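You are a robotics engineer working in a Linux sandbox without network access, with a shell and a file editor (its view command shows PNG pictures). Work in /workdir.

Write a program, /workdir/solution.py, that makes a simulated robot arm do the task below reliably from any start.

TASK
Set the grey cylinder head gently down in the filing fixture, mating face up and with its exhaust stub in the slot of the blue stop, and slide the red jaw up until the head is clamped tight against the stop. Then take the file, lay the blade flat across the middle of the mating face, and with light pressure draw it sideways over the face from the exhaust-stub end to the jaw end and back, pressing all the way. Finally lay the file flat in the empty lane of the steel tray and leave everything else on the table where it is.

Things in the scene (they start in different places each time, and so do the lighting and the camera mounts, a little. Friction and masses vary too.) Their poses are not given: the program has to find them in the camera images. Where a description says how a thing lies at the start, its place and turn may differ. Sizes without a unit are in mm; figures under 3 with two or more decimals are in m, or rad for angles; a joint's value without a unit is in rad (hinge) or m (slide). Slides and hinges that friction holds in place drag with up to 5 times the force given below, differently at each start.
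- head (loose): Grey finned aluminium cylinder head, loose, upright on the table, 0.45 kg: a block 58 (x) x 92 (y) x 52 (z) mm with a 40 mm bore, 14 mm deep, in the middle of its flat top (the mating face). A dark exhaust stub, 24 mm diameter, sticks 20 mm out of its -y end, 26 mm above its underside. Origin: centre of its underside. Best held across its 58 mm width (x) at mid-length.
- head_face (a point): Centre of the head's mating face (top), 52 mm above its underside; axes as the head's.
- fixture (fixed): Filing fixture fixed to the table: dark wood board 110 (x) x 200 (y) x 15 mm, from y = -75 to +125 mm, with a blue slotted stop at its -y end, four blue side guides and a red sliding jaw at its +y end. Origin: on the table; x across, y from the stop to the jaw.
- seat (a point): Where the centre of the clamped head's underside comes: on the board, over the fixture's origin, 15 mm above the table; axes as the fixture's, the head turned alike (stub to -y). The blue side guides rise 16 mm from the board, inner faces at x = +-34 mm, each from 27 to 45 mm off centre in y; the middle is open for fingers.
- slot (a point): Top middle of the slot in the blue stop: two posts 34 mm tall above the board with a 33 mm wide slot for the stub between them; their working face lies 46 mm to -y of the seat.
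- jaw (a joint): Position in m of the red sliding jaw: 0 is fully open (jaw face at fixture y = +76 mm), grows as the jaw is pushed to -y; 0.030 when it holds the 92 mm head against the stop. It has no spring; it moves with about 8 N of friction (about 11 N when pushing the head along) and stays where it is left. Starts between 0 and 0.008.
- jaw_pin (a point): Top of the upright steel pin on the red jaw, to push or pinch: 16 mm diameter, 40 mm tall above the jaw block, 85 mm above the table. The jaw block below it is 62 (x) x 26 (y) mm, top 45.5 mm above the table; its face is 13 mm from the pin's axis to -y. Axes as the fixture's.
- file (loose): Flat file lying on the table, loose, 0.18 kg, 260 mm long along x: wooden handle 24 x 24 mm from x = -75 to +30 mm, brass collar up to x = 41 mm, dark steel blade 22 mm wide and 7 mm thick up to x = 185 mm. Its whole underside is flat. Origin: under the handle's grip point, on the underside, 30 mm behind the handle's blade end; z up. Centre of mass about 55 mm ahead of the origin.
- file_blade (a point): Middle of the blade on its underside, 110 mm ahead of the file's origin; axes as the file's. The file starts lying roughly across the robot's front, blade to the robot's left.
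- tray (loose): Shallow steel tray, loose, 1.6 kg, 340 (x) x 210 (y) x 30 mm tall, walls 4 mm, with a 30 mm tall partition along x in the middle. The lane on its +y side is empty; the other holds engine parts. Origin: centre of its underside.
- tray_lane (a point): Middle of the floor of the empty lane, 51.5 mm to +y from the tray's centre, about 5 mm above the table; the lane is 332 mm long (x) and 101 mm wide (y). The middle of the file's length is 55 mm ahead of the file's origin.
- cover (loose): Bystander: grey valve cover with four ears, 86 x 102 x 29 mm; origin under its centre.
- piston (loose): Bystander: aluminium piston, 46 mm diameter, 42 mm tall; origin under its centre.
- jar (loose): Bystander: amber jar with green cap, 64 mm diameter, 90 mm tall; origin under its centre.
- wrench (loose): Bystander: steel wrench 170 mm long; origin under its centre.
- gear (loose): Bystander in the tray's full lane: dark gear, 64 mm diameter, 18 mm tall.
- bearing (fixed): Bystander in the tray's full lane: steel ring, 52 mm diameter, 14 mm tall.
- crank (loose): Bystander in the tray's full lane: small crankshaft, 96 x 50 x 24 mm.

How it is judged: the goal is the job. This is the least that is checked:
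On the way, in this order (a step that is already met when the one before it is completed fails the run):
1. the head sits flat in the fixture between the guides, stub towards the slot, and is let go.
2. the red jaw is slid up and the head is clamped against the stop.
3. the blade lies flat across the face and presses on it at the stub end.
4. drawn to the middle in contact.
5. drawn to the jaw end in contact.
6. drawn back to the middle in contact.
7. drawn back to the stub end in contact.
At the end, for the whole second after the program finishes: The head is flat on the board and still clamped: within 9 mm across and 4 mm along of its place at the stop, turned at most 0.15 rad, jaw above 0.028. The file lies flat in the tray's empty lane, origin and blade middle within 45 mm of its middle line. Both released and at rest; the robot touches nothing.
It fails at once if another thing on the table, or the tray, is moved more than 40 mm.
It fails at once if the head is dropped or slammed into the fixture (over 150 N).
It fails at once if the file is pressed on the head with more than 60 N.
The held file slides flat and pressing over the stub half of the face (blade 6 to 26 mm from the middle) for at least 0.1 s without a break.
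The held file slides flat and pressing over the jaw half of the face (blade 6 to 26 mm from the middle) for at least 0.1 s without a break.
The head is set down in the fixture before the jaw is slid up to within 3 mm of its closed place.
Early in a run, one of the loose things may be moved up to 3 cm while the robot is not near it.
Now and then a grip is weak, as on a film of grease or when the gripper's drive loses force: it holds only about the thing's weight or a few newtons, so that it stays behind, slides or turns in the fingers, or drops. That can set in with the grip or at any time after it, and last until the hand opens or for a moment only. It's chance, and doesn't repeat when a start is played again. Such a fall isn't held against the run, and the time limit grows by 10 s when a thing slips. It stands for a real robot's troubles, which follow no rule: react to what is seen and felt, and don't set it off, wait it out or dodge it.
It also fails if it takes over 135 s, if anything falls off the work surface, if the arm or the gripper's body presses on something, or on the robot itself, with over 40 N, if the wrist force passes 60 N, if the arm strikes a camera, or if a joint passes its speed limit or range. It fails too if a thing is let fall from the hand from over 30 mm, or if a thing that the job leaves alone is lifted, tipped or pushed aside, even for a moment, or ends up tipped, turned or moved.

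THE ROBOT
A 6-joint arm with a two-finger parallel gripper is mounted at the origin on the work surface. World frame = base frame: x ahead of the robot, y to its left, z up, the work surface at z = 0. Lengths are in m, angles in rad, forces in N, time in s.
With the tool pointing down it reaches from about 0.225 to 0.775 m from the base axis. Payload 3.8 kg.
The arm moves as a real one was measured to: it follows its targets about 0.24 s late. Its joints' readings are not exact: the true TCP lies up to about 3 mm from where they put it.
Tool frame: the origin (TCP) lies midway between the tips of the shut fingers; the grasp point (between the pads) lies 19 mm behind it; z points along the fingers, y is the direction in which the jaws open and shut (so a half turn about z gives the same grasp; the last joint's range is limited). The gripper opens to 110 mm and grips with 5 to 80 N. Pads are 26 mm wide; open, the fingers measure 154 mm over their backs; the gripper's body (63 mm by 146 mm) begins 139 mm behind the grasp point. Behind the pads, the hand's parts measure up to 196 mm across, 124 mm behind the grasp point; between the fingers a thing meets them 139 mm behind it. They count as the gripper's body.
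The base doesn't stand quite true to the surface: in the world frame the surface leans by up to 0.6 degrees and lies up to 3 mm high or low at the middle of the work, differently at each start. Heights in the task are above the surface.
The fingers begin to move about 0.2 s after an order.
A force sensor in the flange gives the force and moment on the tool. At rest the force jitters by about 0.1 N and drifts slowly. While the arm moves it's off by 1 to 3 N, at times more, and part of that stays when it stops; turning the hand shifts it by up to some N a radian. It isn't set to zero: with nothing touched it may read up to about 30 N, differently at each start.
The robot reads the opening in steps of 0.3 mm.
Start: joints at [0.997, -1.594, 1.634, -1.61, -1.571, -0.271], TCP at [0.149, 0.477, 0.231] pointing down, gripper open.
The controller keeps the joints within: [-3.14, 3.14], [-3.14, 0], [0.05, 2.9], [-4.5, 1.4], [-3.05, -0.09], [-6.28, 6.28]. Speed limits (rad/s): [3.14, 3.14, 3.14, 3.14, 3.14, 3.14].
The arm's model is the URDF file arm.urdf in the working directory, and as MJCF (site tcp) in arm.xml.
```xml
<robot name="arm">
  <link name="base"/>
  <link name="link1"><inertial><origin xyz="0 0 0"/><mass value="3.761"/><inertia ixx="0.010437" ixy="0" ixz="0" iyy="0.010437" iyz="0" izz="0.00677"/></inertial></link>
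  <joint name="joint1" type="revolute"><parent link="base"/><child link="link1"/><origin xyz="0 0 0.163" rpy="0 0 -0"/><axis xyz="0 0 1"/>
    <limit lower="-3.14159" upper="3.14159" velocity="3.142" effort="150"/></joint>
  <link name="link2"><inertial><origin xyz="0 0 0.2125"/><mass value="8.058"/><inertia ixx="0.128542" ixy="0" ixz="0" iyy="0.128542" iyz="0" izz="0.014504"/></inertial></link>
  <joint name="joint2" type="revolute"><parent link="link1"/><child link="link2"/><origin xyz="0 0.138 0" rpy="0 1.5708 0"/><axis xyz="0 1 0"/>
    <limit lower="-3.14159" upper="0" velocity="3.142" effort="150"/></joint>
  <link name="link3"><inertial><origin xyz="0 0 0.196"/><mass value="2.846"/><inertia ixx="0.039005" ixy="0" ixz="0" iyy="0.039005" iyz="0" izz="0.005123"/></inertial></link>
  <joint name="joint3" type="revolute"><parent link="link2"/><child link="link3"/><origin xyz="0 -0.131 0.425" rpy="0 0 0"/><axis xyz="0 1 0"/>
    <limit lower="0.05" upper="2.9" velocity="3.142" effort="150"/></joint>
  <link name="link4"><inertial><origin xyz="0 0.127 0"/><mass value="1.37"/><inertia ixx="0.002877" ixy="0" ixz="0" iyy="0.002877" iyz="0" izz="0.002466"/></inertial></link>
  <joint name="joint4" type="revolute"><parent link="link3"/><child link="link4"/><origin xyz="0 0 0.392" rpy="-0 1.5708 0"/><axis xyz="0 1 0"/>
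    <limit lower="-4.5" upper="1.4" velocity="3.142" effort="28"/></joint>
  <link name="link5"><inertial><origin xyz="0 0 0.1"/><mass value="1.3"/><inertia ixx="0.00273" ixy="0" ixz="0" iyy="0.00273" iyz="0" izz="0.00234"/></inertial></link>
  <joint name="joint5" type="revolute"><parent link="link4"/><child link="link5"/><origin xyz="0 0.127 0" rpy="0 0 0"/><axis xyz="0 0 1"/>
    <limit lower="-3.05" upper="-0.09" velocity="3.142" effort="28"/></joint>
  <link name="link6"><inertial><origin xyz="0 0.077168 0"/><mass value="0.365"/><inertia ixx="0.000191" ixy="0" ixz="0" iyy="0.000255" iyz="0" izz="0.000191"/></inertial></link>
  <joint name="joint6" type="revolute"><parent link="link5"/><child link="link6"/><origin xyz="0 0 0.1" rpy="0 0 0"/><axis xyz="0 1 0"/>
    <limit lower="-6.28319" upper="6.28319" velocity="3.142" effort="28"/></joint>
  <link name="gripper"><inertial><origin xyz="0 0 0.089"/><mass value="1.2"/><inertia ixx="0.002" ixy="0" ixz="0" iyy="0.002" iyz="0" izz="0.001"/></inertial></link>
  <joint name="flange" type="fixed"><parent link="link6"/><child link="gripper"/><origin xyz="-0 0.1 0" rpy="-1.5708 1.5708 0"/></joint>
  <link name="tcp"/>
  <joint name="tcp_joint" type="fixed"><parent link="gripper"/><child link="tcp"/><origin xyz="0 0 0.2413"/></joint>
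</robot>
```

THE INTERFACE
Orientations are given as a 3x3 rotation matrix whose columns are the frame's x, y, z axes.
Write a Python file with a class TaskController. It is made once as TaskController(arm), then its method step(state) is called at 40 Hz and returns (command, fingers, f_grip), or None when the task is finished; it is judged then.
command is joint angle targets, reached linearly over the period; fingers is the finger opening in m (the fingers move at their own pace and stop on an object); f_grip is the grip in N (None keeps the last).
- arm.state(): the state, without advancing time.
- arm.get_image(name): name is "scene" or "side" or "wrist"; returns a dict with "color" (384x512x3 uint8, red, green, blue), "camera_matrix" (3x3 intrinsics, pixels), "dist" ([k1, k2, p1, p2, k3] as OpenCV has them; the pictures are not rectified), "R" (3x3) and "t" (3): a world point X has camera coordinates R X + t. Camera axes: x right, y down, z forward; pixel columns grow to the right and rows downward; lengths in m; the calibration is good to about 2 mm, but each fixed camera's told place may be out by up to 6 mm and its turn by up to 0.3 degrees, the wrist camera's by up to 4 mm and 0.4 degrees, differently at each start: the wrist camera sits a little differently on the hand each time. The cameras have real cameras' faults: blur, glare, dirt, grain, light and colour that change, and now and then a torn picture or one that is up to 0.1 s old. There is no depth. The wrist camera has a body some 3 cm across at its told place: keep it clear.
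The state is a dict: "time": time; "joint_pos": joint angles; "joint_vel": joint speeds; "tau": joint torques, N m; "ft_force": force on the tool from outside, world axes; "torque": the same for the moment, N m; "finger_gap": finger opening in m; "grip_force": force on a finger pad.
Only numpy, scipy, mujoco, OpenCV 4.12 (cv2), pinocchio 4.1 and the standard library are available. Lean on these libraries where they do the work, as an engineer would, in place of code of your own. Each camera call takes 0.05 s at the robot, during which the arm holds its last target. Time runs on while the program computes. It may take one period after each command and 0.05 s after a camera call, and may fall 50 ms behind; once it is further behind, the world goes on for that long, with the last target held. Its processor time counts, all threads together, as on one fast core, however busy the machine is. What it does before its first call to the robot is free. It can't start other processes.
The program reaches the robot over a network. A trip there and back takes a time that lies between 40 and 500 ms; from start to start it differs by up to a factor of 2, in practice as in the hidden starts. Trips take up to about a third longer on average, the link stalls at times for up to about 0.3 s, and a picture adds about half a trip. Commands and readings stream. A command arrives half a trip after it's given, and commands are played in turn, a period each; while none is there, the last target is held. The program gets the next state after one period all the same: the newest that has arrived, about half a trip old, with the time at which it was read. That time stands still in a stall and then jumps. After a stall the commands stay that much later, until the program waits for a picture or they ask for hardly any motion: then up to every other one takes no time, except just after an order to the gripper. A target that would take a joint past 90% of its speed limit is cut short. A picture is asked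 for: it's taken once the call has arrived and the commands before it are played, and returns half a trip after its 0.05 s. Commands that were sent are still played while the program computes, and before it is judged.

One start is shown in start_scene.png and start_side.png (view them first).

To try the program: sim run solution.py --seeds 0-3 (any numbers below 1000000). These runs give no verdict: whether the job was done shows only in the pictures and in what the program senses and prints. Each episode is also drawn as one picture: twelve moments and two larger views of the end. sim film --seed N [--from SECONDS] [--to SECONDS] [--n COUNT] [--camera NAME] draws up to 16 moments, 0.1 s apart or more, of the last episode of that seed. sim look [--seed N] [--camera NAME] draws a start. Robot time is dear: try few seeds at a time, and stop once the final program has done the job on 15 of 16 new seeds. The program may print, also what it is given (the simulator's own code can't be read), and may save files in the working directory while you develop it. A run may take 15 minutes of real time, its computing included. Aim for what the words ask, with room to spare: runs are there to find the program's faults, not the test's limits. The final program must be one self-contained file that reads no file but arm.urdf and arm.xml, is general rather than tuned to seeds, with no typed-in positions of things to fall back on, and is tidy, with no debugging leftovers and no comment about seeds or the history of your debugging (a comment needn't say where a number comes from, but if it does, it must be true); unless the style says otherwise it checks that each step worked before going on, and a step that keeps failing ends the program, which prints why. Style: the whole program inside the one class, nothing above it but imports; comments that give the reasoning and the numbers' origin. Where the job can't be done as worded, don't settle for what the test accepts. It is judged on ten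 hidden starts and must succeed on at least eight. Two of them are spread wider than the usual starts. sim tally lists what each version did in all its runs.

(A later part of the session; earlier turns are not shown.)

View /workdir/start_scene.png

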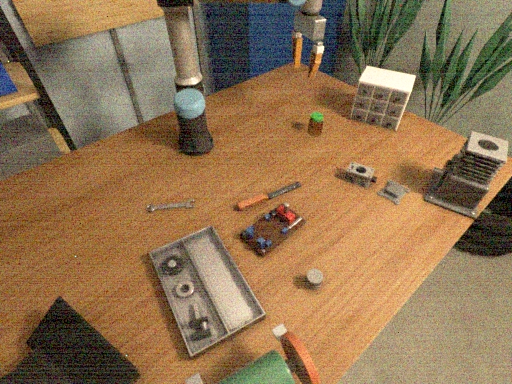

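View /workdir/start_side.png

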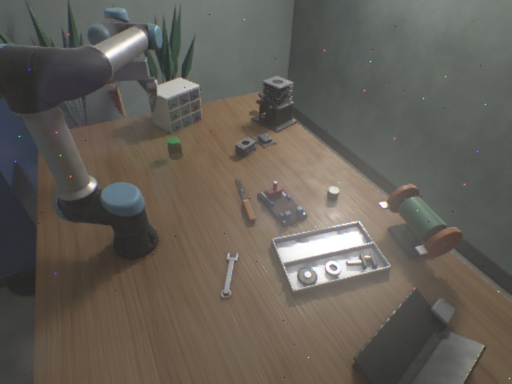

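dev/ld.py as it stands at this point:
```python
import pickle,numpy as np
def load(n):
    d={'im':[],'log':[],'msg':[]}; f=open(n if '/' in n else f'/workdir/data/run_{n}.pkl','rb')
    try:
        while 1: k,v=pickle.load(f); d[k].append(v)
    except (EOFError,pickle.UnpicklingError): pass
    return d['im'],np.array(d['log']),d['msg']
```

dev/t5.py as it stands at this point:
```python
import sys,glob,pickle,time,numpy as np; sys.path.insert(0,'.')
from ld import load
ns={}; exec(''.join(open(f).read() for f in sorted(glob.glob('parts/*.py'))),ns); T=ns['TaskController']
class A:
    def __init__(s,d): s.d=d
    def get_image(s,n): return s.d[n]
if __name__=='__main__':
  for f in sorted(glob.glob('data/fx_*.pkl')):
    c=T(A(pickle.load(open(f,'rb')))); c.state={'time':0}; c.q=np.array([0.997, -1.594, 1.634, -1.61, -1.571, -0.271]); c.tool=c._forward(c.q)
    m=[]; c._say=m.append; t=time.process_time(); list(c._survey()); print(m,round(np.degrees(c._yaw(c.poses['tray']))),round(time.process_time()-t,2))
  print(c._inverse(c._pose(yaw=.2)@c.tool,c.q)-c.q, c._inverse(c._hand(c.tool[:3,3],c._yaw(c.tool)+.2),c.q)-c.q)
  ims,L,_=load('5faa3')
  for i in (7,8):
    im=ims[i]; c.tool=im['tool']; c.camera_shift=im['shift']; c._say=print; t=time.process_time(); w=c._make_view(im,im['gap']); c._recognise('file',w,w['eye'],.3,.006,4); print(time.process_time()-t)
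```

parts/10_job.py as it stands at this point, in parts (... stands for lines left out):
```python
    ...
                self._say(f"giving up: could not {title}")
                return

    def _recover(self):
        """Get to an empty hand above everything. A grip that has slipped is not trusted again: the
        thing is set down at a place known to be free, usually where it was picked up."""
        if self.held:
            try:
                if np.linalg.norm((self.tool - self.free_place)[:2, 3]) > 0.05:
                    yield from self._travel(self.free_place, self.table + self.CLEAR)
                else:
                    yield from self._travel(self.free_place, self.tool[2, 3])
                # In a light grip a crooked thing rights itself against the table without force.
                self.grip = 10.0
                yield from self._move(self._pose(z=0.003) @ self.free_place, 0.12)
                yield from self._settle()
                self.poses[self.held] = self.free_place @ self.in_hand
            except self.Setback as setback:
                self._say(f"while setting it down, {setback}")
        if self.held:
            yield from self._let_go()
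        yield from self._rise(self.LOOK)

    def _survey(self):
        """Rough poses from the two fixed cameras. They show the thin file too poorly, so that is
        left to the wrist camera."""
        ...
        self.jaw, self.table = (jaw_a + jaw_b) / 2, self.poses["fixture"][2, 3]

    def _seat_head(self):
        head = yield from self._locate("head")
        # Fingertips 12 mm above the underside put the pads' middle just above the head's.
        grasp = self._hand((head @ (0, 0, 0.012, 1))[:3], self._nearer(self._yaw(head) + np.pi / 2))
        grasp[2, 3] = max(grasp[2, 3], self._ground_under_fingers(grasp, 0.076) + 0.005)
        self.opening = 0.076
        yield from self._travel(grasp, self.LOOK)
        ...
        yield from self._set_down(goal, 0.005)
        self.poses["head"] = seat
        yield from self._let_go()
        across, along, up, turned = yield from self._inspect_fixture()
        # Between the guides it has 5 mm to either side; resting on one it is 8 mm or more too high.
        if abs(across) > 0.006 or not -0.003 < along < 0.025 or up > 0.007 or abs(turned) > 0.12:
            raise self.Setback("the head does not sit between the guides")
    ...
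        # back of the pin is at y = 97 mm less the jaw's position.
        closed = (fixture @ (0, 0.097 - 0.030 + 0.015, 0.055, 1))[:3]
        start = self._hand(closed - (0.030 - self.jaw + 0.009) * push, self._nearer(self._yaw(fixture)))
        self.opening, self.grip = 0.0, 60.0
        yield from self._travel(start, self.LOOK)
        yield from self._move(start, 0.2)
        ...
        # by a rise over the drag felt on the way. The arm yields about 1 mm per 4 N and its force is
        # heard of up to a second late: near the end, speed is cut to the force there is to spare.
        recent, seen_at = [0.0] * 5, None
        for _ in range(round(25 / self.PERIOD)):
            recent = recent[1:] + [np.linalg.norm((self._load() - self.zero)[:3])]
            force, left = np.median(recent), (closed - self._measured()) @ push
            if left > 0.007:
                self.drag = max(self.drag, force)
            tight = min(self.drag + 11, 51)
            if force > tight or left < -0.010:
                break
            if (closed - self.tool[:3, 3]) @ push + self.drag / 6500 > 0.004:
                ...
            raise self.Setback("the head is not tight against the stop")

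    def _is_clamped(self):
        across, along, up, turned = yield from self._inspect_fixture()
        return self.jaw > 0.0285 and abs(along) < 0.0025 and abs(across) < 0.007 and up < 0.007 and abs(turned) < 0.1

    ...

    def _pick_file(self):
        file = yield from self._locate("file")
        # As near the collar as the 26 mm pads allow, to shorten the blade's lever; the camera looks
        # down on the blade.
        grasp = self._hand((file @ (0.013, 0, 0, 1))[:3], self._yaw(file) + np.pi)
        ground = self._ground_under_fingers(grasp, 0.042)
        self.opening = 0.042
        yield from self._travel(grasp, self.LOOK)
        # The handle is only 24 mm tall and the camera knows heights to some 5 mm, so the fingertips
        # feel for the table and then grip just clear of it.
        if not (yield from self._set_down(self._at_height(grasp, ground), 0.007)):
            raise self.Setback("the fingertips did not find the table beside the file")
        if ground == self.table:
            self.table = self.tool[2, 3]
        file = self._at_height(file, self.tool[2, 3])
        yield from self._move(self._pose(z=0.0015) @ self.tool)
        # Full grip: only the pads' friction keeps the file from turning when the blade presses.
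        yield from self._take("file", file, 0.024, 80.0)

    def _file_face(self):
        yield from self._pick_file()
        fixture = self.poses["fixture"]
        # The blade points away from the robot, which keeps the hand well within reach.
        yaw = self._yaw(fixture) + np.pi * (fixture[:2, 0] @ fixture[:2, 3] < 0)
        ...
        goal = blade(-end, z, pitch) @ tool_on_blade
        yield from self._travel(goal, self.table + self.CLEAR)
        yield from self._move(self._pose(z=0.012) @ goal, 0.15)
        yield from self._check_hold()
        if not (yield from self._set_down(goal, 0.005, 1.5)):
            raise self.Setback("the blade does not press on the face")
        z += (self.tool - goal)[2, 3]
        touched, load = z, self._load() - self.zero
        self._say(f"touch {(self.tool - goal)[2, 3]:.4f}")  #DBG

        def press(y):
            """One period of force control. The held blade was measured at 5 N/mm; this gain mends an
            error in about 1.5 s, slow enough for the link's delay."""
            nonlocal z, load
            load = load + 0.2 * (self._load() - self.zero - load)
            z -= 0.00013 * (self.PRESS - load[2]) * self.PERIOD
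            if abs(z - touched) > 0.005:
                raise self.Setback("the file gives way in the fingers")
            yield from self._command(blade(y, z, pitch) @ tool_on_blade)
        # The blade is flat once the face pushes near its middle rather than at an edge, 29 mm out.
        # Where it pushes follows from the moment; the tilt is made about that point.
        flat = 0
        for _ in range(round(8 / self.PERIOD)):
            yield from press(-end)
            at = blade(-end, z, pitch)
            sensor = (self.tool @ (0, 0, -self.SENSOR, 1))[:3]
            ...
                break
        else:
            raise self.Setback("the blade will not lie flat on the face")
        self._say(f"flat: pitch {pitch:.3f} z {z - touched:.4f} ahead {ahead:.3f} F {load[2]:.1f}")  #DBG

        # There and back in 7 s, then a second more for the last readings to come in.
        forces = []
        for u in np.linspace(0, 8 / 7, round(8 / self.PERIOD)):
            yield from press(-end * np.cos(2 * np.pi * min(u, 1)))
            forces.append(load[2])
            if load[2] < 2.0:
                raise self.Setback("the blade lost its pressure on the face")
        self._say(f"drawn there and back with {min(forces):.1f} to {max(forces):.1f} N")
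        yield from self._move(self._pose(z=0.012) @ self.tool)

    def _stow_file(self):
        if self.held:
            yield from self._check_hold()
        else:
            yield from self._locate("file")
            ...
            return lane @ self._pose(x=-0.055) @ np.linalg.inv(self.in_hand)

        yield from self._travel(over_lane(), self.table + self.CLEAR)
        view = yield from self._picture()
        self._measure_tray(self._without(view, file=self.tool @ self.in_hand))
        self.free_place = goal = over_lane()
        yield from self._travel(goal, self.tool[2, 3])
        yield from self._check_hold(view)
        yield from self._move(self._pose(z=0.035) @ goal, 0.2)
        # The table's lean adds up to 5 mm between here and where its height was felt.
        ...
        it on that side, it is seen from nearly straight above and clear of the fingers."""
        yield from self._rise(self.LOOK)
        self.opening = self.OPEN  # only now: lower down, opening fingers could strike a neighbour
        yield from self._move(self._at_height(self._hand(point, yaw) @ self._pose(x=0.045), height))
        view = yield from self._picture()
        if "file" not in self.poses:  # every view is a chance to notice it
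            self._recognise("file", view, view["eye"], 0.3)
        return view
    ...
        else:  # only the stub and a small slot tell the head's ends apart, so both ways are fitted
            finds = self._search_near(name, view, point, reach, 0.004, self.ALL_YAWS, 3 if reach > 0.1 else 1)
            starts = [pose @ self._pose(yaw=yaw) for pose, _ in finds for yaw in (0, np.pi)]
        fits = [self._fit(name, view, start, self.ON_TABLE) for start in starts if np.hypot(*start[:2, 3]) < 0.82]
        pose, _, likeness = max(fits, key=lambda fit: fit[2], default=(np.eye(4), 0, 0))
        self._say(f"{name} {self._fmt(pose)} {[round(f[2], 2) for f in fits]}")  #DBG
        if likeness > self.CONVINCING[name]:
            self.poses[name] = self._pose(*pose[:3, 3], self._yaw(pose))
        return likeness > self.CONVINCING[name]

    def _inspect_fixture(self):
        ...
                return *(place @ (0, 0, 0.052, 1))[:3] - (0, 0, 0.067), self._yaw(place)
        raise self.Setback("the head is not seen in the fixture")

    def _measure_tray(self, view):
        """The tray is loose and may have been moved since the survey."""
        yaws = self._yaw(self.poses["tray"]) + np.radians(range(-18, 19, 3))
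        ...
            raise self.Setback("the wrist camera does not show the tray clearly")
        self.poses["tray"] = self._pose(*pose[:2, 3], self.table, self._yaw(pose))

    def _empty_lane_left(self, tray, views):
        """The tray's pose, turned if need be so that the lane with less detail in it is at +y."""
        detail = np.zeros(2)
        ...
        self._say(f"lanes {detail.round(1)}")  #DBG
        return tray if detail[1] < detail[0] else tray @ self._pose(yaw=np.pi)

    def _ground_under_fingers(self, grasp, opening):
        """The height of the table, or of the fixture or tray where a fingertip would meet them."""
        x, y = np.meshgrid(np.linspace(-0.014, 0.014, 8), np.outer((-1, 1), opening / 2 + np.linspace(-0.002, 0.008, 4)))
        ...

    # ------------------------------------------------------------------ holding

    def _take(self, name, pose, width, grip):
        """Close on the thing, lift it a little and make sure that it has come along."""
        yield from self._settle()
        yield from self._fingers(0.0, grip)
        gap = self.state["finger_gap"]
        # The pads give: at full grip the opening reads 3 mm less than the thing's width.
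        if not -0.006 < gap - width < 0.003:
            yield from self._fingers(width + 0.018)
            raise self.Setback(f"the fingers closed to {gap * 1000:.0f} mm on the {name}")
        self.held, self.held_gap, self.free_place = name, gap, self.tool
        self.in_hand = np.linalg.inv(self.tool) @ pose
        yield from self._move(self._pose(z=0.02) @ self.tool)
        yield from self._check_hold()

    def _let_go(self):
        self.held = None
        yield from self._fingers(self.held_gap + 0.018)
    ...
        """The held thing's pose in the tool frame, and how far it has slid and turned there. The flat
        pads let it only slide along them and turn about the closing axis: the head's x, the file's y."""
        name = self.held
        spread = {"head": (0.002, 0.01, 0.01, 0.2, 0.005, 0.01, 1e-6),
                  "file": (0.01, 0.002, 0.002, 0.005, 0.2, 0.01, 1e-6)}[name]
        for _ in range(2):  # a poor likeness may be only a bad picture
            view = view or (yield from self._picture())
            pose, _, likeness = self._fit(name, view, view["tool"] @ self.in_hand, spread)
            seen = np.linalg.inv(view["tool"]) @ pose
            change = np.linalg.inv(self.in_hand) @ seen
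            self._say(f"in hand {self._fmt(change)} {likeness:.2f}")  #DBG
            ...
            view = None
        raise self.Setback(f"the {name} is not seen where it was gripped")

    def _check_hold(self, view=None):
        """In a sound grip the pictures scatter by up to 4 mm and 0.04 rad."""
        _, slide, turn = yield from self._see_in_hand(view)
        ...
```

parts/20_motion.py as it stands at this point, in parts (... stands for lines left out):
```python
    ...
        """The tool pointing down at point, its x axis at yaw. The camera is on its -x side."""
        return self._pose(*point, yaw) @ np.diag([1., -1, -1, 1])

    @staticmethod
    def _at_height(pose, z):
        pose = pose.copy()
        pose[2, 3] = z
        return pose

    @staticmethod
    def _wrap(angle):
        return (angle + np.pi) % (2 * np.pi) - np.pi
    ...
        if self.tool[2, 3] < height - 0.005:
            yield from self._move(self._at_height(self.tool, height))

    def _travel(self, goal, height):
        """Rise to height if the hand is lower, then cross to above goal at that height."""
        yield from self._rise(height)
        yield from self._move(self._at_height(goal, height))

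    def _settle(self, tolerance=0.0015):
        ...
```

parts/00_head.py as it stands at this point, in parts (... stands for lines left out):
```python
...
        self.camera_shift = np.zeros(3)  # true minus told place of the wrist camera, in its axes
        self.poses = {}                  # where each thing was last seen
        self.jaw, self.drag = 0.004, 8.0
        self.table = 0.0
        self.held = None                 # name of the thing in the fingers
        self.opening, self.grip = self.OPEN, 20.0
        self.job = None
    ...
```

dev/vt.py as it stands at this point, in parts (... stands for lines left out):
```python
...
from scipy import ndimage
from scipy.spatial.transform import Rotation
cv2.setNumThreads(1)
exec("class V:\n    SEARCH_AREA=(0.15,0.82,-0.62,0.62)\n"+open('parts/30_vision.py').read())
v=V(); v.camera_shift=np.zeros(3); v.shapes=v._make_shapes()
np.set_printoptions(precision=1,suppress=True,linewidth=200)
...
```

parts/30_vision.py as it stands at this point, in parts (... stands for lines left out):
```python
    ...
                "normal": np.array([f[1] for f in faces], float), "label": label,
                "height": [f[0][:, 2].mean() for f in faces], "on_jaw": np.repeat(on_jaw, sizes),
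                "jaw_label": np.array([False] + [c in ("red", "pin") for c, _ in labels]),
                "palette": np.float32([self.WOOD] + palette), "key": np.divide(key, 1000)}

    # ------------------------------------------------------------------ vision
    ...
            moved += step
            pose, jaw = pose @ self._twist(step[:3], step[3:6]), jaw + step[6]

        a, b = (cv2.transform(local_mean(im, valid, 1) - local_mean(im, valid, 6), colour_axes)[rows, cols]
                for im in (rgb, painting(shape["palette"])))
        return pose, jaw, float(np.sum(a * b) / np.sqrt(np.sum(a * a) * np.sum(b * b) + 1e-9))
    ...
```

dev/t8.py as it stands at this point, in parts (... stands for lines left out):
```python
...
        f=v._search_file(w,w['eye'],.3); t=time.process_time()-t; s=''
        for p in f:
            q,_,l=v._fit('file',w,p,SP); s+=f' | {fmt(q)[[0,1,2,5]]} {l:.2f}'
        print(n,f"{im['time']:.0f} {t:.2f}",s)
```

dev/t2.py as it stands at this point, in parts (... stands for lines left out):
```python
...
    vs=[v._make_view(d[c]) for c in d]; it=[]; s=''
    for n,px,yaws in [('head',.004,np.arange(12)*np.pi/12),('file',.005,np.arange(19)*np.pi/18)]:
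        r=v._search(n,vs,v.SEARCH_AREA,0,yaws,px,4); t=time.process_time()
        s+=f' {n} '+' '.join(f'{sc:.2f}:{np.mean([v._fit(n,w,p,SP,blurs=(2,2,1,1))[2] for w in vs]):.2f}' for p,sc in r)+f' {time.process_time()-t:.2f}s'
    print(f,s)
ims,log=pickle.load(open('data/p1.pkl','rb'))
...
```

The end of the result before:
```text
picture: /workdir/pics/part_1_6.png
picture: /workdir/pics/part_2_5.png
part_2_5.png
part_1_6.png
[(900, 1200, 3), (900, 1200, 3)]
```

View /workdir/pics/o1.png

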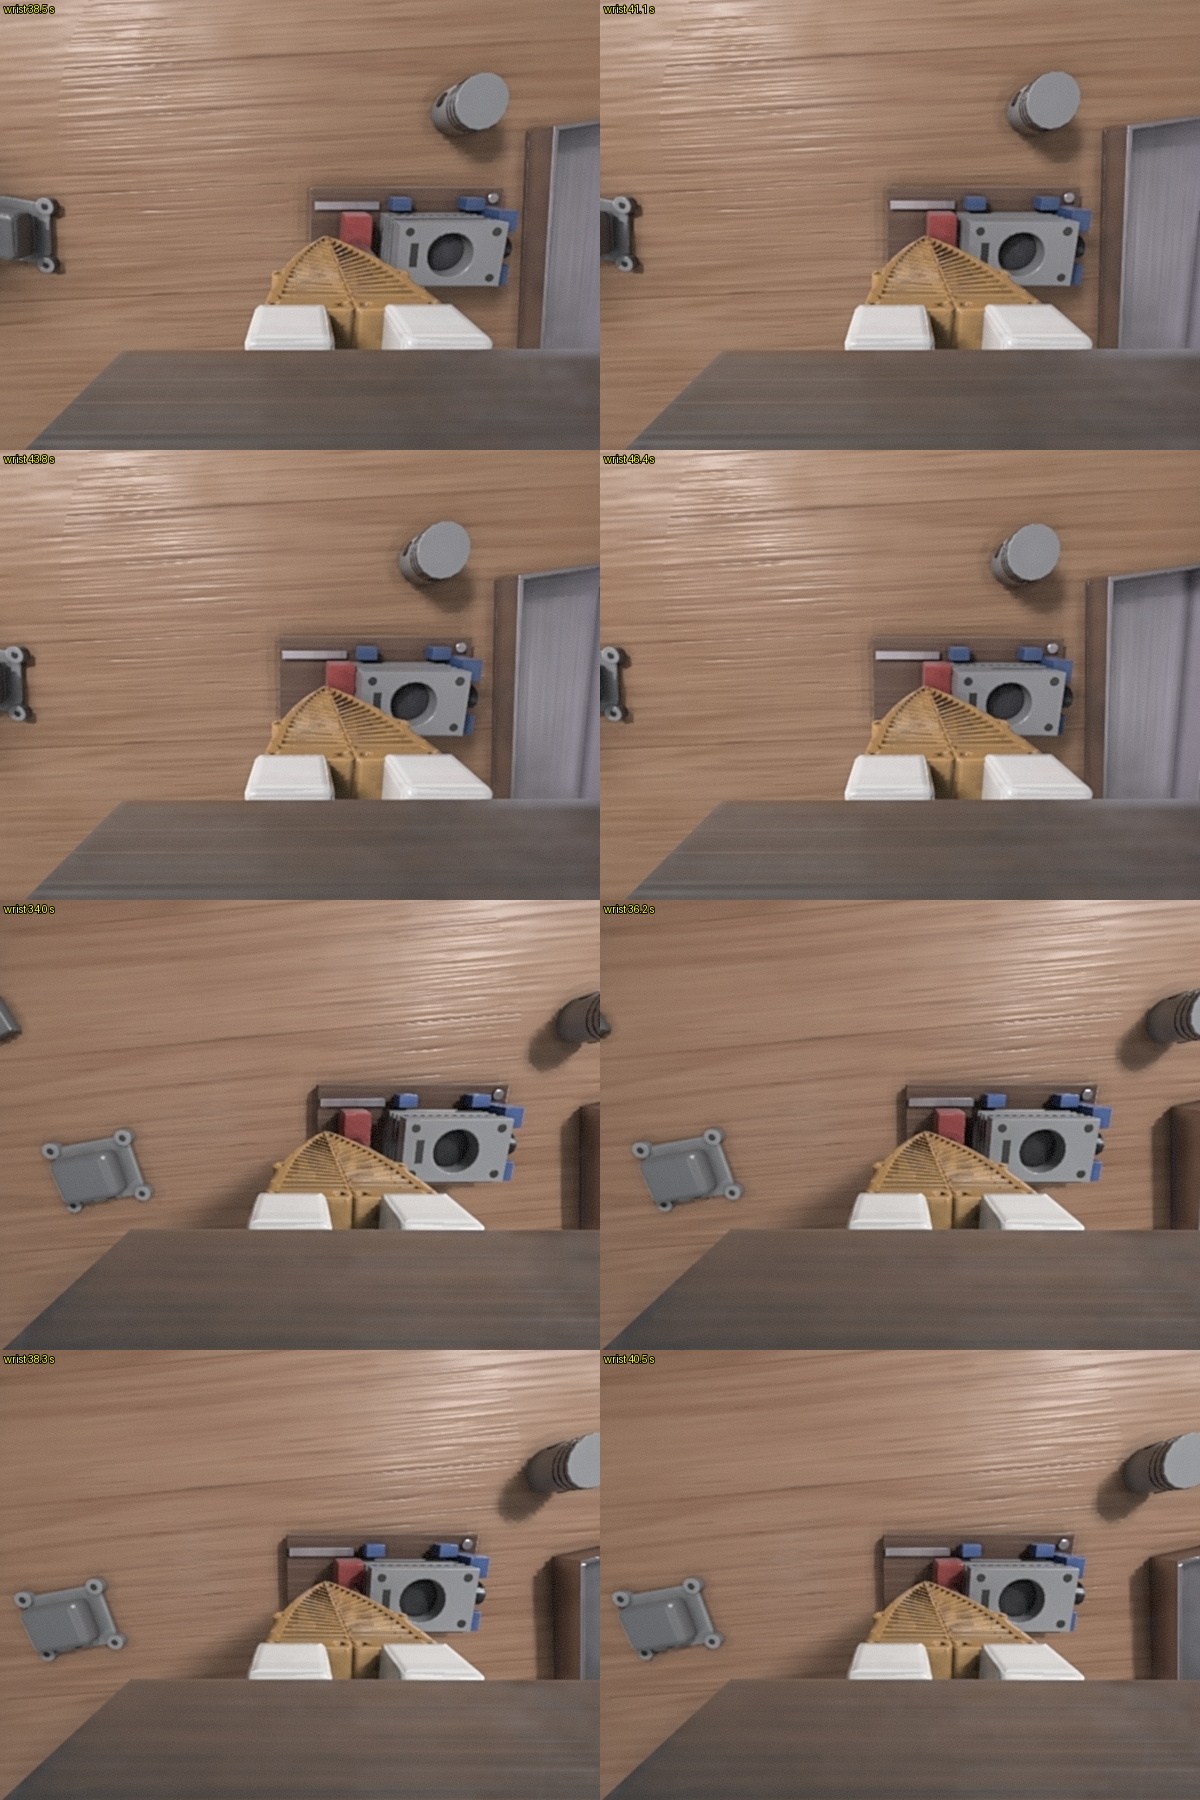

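```bash
cd /workdir; python - <<'E'
import sys; sys.path.insert(0,'dev')
from ld import load
import numpy as np
for n in ['5faa3','ee619','ca8a8','fbf91','9fec7','c9370']:
    _,L,_=load(n); print(n,[ (g,np.unique((L[(L[:,17]==g)&(np.abs(L[:,14]-g)<.1*g),13]*1e3).round(1),return_counts=True)) for g in (25,80)])
E
python - <<'E'
s=open('parts/10_job.py').read()
def rep(a,b):
    global s
    assert a in s,a
    s=s.replace(a,b)
def between(a,b,new):
    global s
    i=s.index(a); j=s.index(b,i); s=s[:i]+new+s[j:]
between('    def _recover(self):','    def _survey','''    def _recover(self):
        """Get to an empty hand above everything. A grip that has slipped is not trusted again: the
        thing is set down at the nearest place known to be free, to be gripped afresh."""
        if self.held:
            try:
                low = self._pose(z=0.003) @ self.free_place
                if np.linalg.norm((self.tool - low)[:2, 3]) > 0.08:
                    yield from self._travel(low, max(self.table + self.CLEAR, low[2, 3] + 0.02))
                # In a light grip a crooked thing rights itself against its support without force.
                self.grip = 10.0
                yield from self._travel(low, max(self.tool[2, 3], low[2, 3]), 0.12)
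                yield from self._move(low, 0.12)
                yield from self._settle()
                self.poses[self.held] = self.free_place @ self.in_hand
            except self.Setback as setback:
                self._say(f"while setting it down, {setback}")
        if self.held:
            yield from self._let_go()
        yield from self._rise(self.LOOK)

''')
rep('''        head = yield from self._locate("head")
''','''        head = yield from self._locate("head")
        if np.linalg.norm((head - self.poses["fixture"])[:2, 3]) < 0.03 and (yield from self._is_seated()):
            return  # it slipped into its place on the last try
''')
between('''        across, along, up, turned = yield from self._inspect_fixture()
        # Between''','''        self.opening, self.grip = 0.0, 60.0''','''        if not (yield from self._is_seated()):
            raise self.Setback("the head does not sit between the guides")

    def _is_seated(self):
        """Between the guides the head has 5 mm to either side; on one it is 8 mm or more too high."""
        across, along, up, turned = yield from self._inspect_fixture()
        return abs(across) < 0.006 and -0.003 < along < 0.030 and up < 0.007 and abs(turned) < 0.12

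    def _clamp(self):
        """Push the flat back of the jaw block with the edges of both shut fingers. That is a firmer
        contact than one finger's sloping back has with the round pin."""
        fixture = self.poses["fixture"]
        push = -fixture[:3, 1]
        # The block's back is at y = 102 mm less the jaw's position, and the fingers' edges are 13 mm
        # from the tool's axis. The tips pass 10 mm above the board.
        closed = (fixture @ (0, 0.102 - 0.030 + 0.013, 0.025, 1))[:3]
        start = self._hand(closed - (0.030 - self.jaw + 0.008) * push, self._nearer(self._yaw(fixture) + np.pi / 2))
''')
rep("range(round(25 / self.PERIOD))","range(round(30 / self.PERIOD))")
rep("left < -0.010","left < -0.015")
between('''        # As near the collar''','''        # Full grip''','''        # As near the collar as the 26 mm pads allow, to shorten the blade's lever; the camera looks
        # down on the blade.
        grasp = file @ self._hand((0.013, 0, 0), np.pi)
        ground = self._ground_under_fingers(grasp, 0.042)
        self.opening = 0.042
        yield from self._travel(grasp, self.LOOK)
        if grasp[2, 3] > ground + 0.01:  # it rests on something, with the handle in the air
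            yield from self._move(grasp, 0.15)
        else:
            # The handle is only 24 mm tall and the camera knows heights to some 5 mm, so the
            # fingertips feel for the table and then grip just clear of it.
            if not (yield from self._set_down(self._at_height(grasp, ground), 0.003 if self.table_felt else 0.006)):
                raise self.Setback("the fingertips did not find the table beside the file")
            error = self.tool[2, 3] - ground
            file = self._pose(z=error) @ file
            if not self.table_felt:
                self.table, self.table_felt = self.table + error, True
                self._say(f"table {error:.4f}")  #DBG
        yield from self._move(self._pose(z=0.0015) @ self.tool)
''')
rep('''        yield from self._check_hold()
        if not (yield from self._set_down(goal, 0.005, 1.5)):''','''        _, slide, turn = yield from self._see_in_hand()
        if turn < 0.2:
            # With the blade over the head, the file can from now on be put down on the face itself
            # for a new grip: its centre of mass, 55 mm ahead of its origin, 8 mm short of the middle.
            self.free_place = blade(0, z, 0) @ self._pose(x=0.047) @ tool_on_blade
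        self._check_hold(slide, turn)
        if not (yield from self._set_down(goal, 0.004, 1.5)):''')
rep('''        def press(y):''','''        def press(y, play):''')
rep("about 1.5 s, slow enough for the link's delay.","about 1.3 s, slow enough for the link's delay. The height may change by play.")
rep("was measured at 5 N/mm","was measured at up to 5 N/mm")
rep("0.00013 *","0.00015 *"); rep("abs(z - touched) > 0.005","abs(z - datum) > play"); rep("touched, load = z,","datum, load = z,"); rep("z - touched","z - datum")
rep("press(-end)","press(-end, 0.006)"); rep("range(round(8 / self.PERIOD)):\n            yield from press(-end,","range(round(10 / self.PERIOD)):\n            yield from press(-end,")
rep("        forces = []\n","        forces, datum = [], z\n"); rep("min(u, 1)))","min(u, 1)), 0.003)"); rep("load[2] < 2.0:\n                raise","load[2] < 2.5:\n                raise")
rep('''        if self.held:
            yield from self._check_hold()
''','''        if self.held:
            self._check_hold(*(yield from self._see_in_hand())[1:])
''')
rep("yield from self._check_hold(view)","self._check_hold(*(yield from self._see_in_hand(view))[1:])")
rep('''        view = yield from self._picture()
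        self._measure_tray(self._without(view, file=self.tool @ self.in_hand))
''','''        view = yield from self._measure_tray()
''')
between('    def _measure_tray','    def _empty_lane_left','''    def _measure_tray(self):
        """The tray is loose and may have been moved since the survey. Returns the view used."""
        yaws = self._yaw(self.poses["tray"]) + np.radians(range(-18, 19, 3))
        for _ in range(2):
            view = yield from self._picture()
            clear = self._without(view, file=self.tool @ self.in_hand)
            pose = self._search_near("tray", clear, self._key_point("tray"), 0.055, 0.006, yaws)[0][0]
            pose, _, likeness = self._fit("tray", self._halved(clear), pose, self.ON_TABLE)
            self._say(f"tray {self._fmt(self.poses['tray'])} {self._fmt(pose)} {likeness:.2f}")  #DBG
            if likeness > 0.2:
                self.poses["tray"] = self._pose(*pose[:2, 3], self.table, self._yaw(pose))
                return view
        raise self.Setback("the wrist camera does not show the tray clearly")

''')
rep('''self._pose(x=0.045), height))
''','''self._pose(x=0.045), height))
        yield from self._fingers(self.OPEN)
''')
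rep('''        fits = [self._fit(name, view, start, self.ON_TABLE) for start in starts if''','''        fits = [self._fit(name, view, self._resting(name, start, view["eye"]), self.ON_TABLE)
                for start in starts if''')
rep('''            self.poses[name] = self._pose(*pose[:3, 3], self._yaw(pose))
''','''            # The file is too thin for one picture to tell its height; its support does.
            self.poses[name] = self._resting(name, pose, view["eye"]) if name == "file" else pose
''')
between('    def _ground_under_fingers','    def _fmt','''    def _ground(self, pose, x, y, things):
        """The heights under a grid of points given in the frame pose: the table's or the things'."""
        x, y = np.meshgrid(x, y)
        points = np.c_[x.ravel(), y.ravel(), np.zeros(x.size)]
        top = np.zeros(x.size)
        for name in things:
            # Painted from straight above at 1 mm a pixel, a shape becomes a map of its heights.
            P = np.array([[1000., 0, 0, 200], [0, 1000, 0, 200], [0, 0, 0, 1]])
            heights = self._paint(self.shapes[name], P, np.array([0, 0, 1e3]), (400, 400), self.jaw)[1]
            col, row = np.clip(self._project(P @ np.linalg.inv(self.poses[name]) @ pose, points), 0, 399).astype(int).T
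            # Only the head ever stands on anything, and that is the 15 mm board.
            raised = 15 * (name == "head" and self.poses[name][2, 3] > self.table + 0.009)
            top = np.maximum(top, (heights[row, col] + raised) * (heights[row, col] > 0))
        return self.table + top.reshape(x.shape) / 1000

    def _ground_under_fingers(self, grasp, opening):
        y = np.outer((-1, 1), opening / 2 + np.linspace(0, 0.005, 3))
        return self._ground(grasp, np.linspace(-0.013, 0.013, 8), y, ("fixture", "tray")).max()

    def _resting(self, name, pose, eye):
        """A thing that was dropped need not lie on the table. This moves pose along the line of sight
        until it lies on what is under it, tilted lengthwise so that its centre of mass is lowest."""
        key = np.r_[self.shapes[name]["key"], 1]
        sight, yaw = (pose @ key)[:3] - eye, self._yaw(pose)
        # The footprints are a little small, so that a thing merely beside a wall is not put on it.
        if name == "file":
            turn, centre, length, width, things = 0, 0.055, (-0.07, 0.18), 0.006, ("fixture", "tray", "head")
        else:
            turn, centre, length, width, things = np.pi / 2, 0, (-0.04, 0.04), 0.024, ("fixture", "tray")
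        x, slopes = np.linspace(*length, 84), np.linspace(-0.4, 0.4, 81)
        for _ in range(3):
            profile = self._ground(pose @ self._pose(yaw=turn), x, np.linspace(-width, width, 7), things).max(0)
            height = (profile - np.outer(slopes, x - centre)).max(1)
            slope = slopes[height.argmin()]
            pose = (self._pose(z=height.min() - slope * centre, yaw=yaw + turn)
                    @ self._twist((0, 0, 0), (0, -np.arctan(slope), 0)) @ self._pose(yaw=-turn))
            at = (pose @ key)[:3]
            pose[:3, 3] += eye + sight * (at[2] - eye[2]) / sight[2] - at
        return pose

''')
between('    def _take(','    def _let_go','''    def _take(self, name, pose, width, grip):
        """Close on the thing, lift it a little and make sure that it has come along."""
        yield from self._settle()
        yield from self._fingers(0.0, grip)
        gap, force = self.state["finger_gap"], self.state["grip_force"]
        # The pads give: at full grip the opening reads some 3 mm less than the thing's width.
        if not -0.007 < gap - width < 0.003 or force < grip / 2:
            yield from self._fingers(width + 0.018)
            raise self.Setback(f"the fingers closed on the {name} to {gap * 1000:.0f} mm with {force:.0f} N")
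        self.held, self.held_gap, self.free_place = name, gap, self.tool
        self.in_hand = np.linalg.inv(self.tool) @ pose
        yield from self._move(self._pose(z=0.02) @ self.tool)
        self._check_hold(*(yield from self._see_in_hand())[1:])

''')
rep('''            pose, _, likeness = self._fit(name, view, view["tool"] @ self.in_hand, spread)
''','''            pose, _, likeness = max((self._fit(name, view, view["tool"] @ self.in_hand @ slip, spread) for slip in slips),
                                    key=lambda fit: fit[2])
''')
between('''        spread = {"head": (0.002''','''        for _ in range(2):  # a poor''','''        # A fit reaches only so far, so it is also started from the ways the thing would slip.
        if name == "head":
            spread, slips = (0.002, 0.01, 0.01, 0.2, 0.005, 0.01, 1e-6), [self._pose(z=z) for z in (0, -0.015)]
        else:
            spread = (0.01, 0.002, 0.002, 0.005, 0.2, 0.01, 1e-6)
            slips = [self._twist((0, 0, 0), (0, droop, 0)) for droop in (0, 0.12, 0.3)]
''')
i=s.index("    def _check_hold(")
s=s[:i]+'''    def _check_hold(self, slide, turn):
        """In a sound grip the pictures scatter by up to 4 mm and 0.055 rad."""
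        if slide > 0.007 or turn > 0.08:
            raise self.Setback(f"the {self.held} has slipped {slide * 1000:.0f} mm and {turn:.2f} rad in the fingers")
        if self.state["grip_force"] < self.grip / 2:
            raise self.Setback(f"the grip on the {self.held} has fallen to {self.state['grip_force']:.0f} N")

'''
open('parts/10_job.py','w').write(s)

s=open('parts/20_motion.py').read()
rep("def _travel(self, goal, height):","def _travel(self, goal, height, speed=0.6):"); rep("self._move(self._at_height(goal, height))","self._move(self._at_height(goal, height), speed)")
open('parts/20_motion.py','w').write(s)
s=open('parts/00_head.py').read()
rep("self.table = 0.0\n","self.table, self.table_felt = 0.0, False\n")
open('parts/00_head.py','w').write(s)
s=open('parts/30_vision.py').read()
rep('''"palette": np.float32([self.WOOD] + palette),''','''"glints": np.array([False] + [c == "blade" for c, _ in labels]),
                "palette": np.float32([self.WOOD] + palette),''')
between('''        a, b = (cv2.transform(local''','''    @staticmethod
    def _twist''','''        # The likeness is judged in the known colours, except that the blade may glint to any brightness.
        known = shape["palette"]
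        known = np.where(shape["glints"][:, None], known * (palette.sum(1) / known.sum(1))[:, None], known)
        a, b = (cv2.transform(local_mean(im, valid, 1.2) - local_mean(im, valid, 6), colour_axes)[rows, cols]
                for im in (rgb, painting(known)))
        return pose, jaw, float(np.sum(a * b) / np.sqrt(np.sum(a * a) * np.sum(b * b) + 1e-9))

''')
open('parts/30_vision.py','w').write(s)
E
cat > dev/t9.py <<'E'
from t5 import *
def run(g):
    try:
        while 1: next(g)
    except StopIteration as e: return e.value
for n in sys.argv[1:]:
    ims,L,_=load(n); c=T(None)
    for im in ims:
        if im['name']!='wrist': continue
        m=[]; c._say=m.append; c.camera_shift=im['shift']; c.poses=dict(im['poses']); c.jaw=im['jaw']; c.table=c.poses['fixture'][2,3]; c.tool=im['tool']; t=time.process_time()
        w={**c._make_view(im,im['gap']),'tool':im['tool']}
        if im['held']:
            c.held=im['held']; c.in_hand=im['in_hand']; c._picture=lambda: (_ for _ in ()).throw(KeyError)
            try: run(c._see_in_hand(w))
            except KeyError: pass
        elif im['time']>40: c._recognise('file',w,w['eye'],.3)
        if m: print(n,f"{im['time']:.0f}",im['held'],m,f'{time.process_time()-t:.2f}')
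E
python dev/t9.py 5faa3 ca8a8 fbf91 9fec7 c9370
```

```text
5faa3 [(25, (array([56.9]), array([333]))), (80, (array([21.4]), array([994])))]
ee619 [(25, (array([56.9]), array([319]))), (80, (array([21.4]), array([1174])))]
ca8a8 [(25, (array([56.9]), array([381]))), (80, (array([21.4]), array([1286])))]
fbf91 [(25, (array([56.1, 56.3, 56.6, 56.9]), array([  8,   7,   4, 394]))), (80, (array([20.]), array([1169])))]
9fec7 [(25, (array([56.1, 56.3, 56.6, 56.9]), array([  5,   5,   5, 376]))), (80, (array([19.8, 20. , 20.6]), array([   4, 1298,    1])))]
c9370 [(25, (array([56.9]), array([348]))), (80, (array([21.4]), array([1119])))]
5faa3 14 head ['in hand [0.9, 1.5, -1.3, 0.4, 0.1, -0.0] 0.81'] 0.12
5faa3 18 head ['in hand [1.1, 0.3, -0.4, -0.5, 0.0, 0.1] 0.71'] 0.10
5faa3 41 None ['file [421.7, -83.6, -1.6, 0.0, -0.0, 64.0] [0.82, 0.27]'] 0.18
5faa3 48 file ['in hand [-1.1, 1.0, -0.4, 0.0, -0.6, -0.4] 0.80'] 0.20
5faa3 49 file ['in hand [-2.6, 0.2, 0.4, -0.2, 8.4, -1.0] 0.82'] 0.19
5faa3 52 file ['in hand [-5.3, 0.0, 0.9, -0.1, 17.7, -0.4] 0.62'] 0.20
5faa3 59 file ['in hand [-5.1, -0.1, 1.0, -0.1, 18.1, -0.2] 0.64'] 0.19
5faa3 67 file ['in hand [-5.4, 0.2, 0.9, -0.2, 18.0, -0.6] 0.62'] 0.20
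5faa3 70 file ['in hand [-4.0, -0.6, 1.8, -0.2, 14.7, -0.6] 0.68'] 0.19
5faa3 77 None ['file [575.3, -293.5, 2.5, -0.0, -0.1, 8.0] [0.78, 0.29]'] 0.17
ca8a8 17 head ['in hand [-1.0, 0.7, 0.7, 0.2, -0.1, 0.1] 0.92'] 0.12
ca8a8 21 head ['in hand [-1.0, -0.1, -0.1, 0.1, 0.1, 0.0] 0.79'] 0.14
ca8a8 43 None ['file [465.3, 74.5, 1.7, 0.0, -0.1, 103.5] [0.73]'] 0.14
ca8a8 46 None ['file [460.8, 73.3, -5.2, 0.0, 0.1, 103.1] [0.57]'] 0.09
ca8a8 54 file ['in hand [-1.9, -0.1, -1.5, -0.1, 6.2, -0.7] 0.54'] 0.20
ca8a8 58 file ['in hand [0.2, 0.0, -0.9, -0.0, 1.1, -0.0] 0.75'] 0.20
ca8a8 76 file ['in hand [0.2, -0.0, -0.8, -0.0, 1.0, -0.1] 0.75'] 0.19
ca8a8 79 file ['in hand [0.5, 0.7, -0.6, -0.0, 1.0, -0.1] 0.80'] 0.18
ca8a8 89 None ['file [476.1, -238.3, -1.1, 0.0, -0.0, 9.5] [0.88, 0.23]'] 0.12
ca8a8 92 None ['file [0.0, 0.0, 0.0, 0.0, 0.0, 0.0] []'] 0.03
fbf91 15 head ['in hand [0.0, -1.9, -20.1, -2.3, 0.0, -0.1] 0.85'] 0.11
fbf91 15 head ['in hand [-0.0, -1.6, -19.7, -2.0, 0.0, -0.1] 0.84'] 0.11
fbf91 24 head ['in hand [0.1, -0.4, 0.1, -0.6, 0.0, 0.0] 0.84'] 0.11
fbf91 29 head ['in hand [-0.1, 0.4, -0.1, 0.4, -0.0, 0.2] 0.78'] 0.12
fbf91 49 None ['file [415.6, -131.2, 2.3, 0.1, 0.0, 73.2] [0.48]'] 0.14
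fbf91 52 None ['file [414.1, -133.5, 2.1, 0.0, -0.0, 73.1] [0.77, 0.19, 0.02, 0.19]'] 0.29
fbf91 60 file ['in hand [0.9, -1.2, -0.7, 0.0, 0.8, -0.4] 0.73'] 0.17
fbf91 63 file ['in hand [-1.6, 0.5, -1.0, -0.1, 4.4, -0.7] 0.58'] 0.16
fbf91 81 file ['in hand [-0.3, 1.1, -1.1, -0.0, 1.5, -0.6] 0.55'] 0.17
fbf91 83 file ['in hand [-1.1, 0.3, 0.3, -0.0, -3.1, -0.1] 0.58'] 0.19
fbf91 91 None ['file [567.1, -221.7, 6.5, 0.0, -0.0, 4.8] [0.41, 0.69, 0.12]'] 0.21
fbf91 94 None ['file [0.0, 0.0, 0.0, 0.0, 0.0, 0.0] []'] 0.03
9fec7 16 head ['in hand [0.7, 0.4, -19.4, 1.2, -0.0, -0.1] 0.87'] 0.11
9fec7 16 head ['in hand [0.7, 0.4, -19.5, 1.1, -0.0, -0.1] 0.87'] 0.11
9fec7 27 head ['in hand [0.4, 0.0, -0.2, 1.0, -0.0, 0.1] 0.87'] 0.11
9fec7 30 head ['in hand [0.5, -0.0, 0.3, 0.7, 0.0, 0.2] 0.84'] 0.10
9fec7 51 None ['file [491.6, -103.3, 4.6, 0.1, -0.0, 89.9] [0.85]'] 0.07
9fec7 55 None ['file [489.9, -104.6, 2.2, 0.0, -0.0, 89.6] [0.85]'] 0.07
9fec7 64 file ['in hand [2.1, 2.1, -1.2, -0.0, 6.2, -0.5] 0.81'] 0.17
9fec7 66 None ['file [478.7, -104.0, 1.7, -0.0, 0.0, 89.8] [0.81]'] 0.08
9fec7 75 file ['in hand [-0.2, -0.1, -0.9, -0.0, -0.3, -1.0] 0.83'] 0.18
9fec7 78 file ['in hand [-2.4, 0.2, -1.1, -0.1, 9.4, -1.0] 0.58'] 0.18
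9fec7 98 file ['in hand [-2.1, 0.1, -1.1, -0.1, 9.0, -1.0] 0.59'] 0.18
9fec7 101 file ['in hand [-4.9, -0.4, 0.9, -0.4, 17.1, -1.3] 0.64'] 0.18
9fec7 110 None ['file [451.0, -404.0, 5.6, 0.0, -0.1, 10.1] [0.65, 0.22]'] 0.14
9fec7 113 None ['file [0.0, 0.0, 0.0, 0.0, 0.0, 0.0] []'] 0.03
c9370 14 head ['in hand [-1.1, -0.8, 0.0, 0.1, -0.1, 0.1] 0.81'] 0.10
c9370 19 head ['in hand [-1.5, -1.1, 0.1, -0.4, -0.1, 0.1] 0.94'] 0.09
c9370 42 None ['file [474.5, -172.5, -0.9, 0.0, 0.0, 75.1] [0.85]'] 0.07
c9370 44 None ['file [476.0, -172.7, -1.3, 0.0, 0.0, 74.9] [0.84]'] 0.07
c9370 52 file ['in hand [-2.5, 0.1, 0.3, -0.2, 8.7, -0.8] 0.77'] 0.18
c9370 55 file ['in hand [-3.5, -0.4, -0.3, -0.1, 17.6, -0.5] 0.57'] 0.18
c9370 71 file ['in hand [-4.2, -0.3, 0.0, -0.1, 17.4, -0.5] 0.60'] 0.18
c9370 75 file ['in hand [0.2, 0.9, -0.4, -0.0, 5.5, -0.1] 0.40'] 0.17
c9370 82 None ['file [480.5, -390.5, 4.6, -0.0, 0.0, -3.2] [0.53, 0.22]'] 0.14
c9370 85 None ['file [0.0, 0.0, 0.0, 0.0, 0.0, 0.0] []'] 0.03
```

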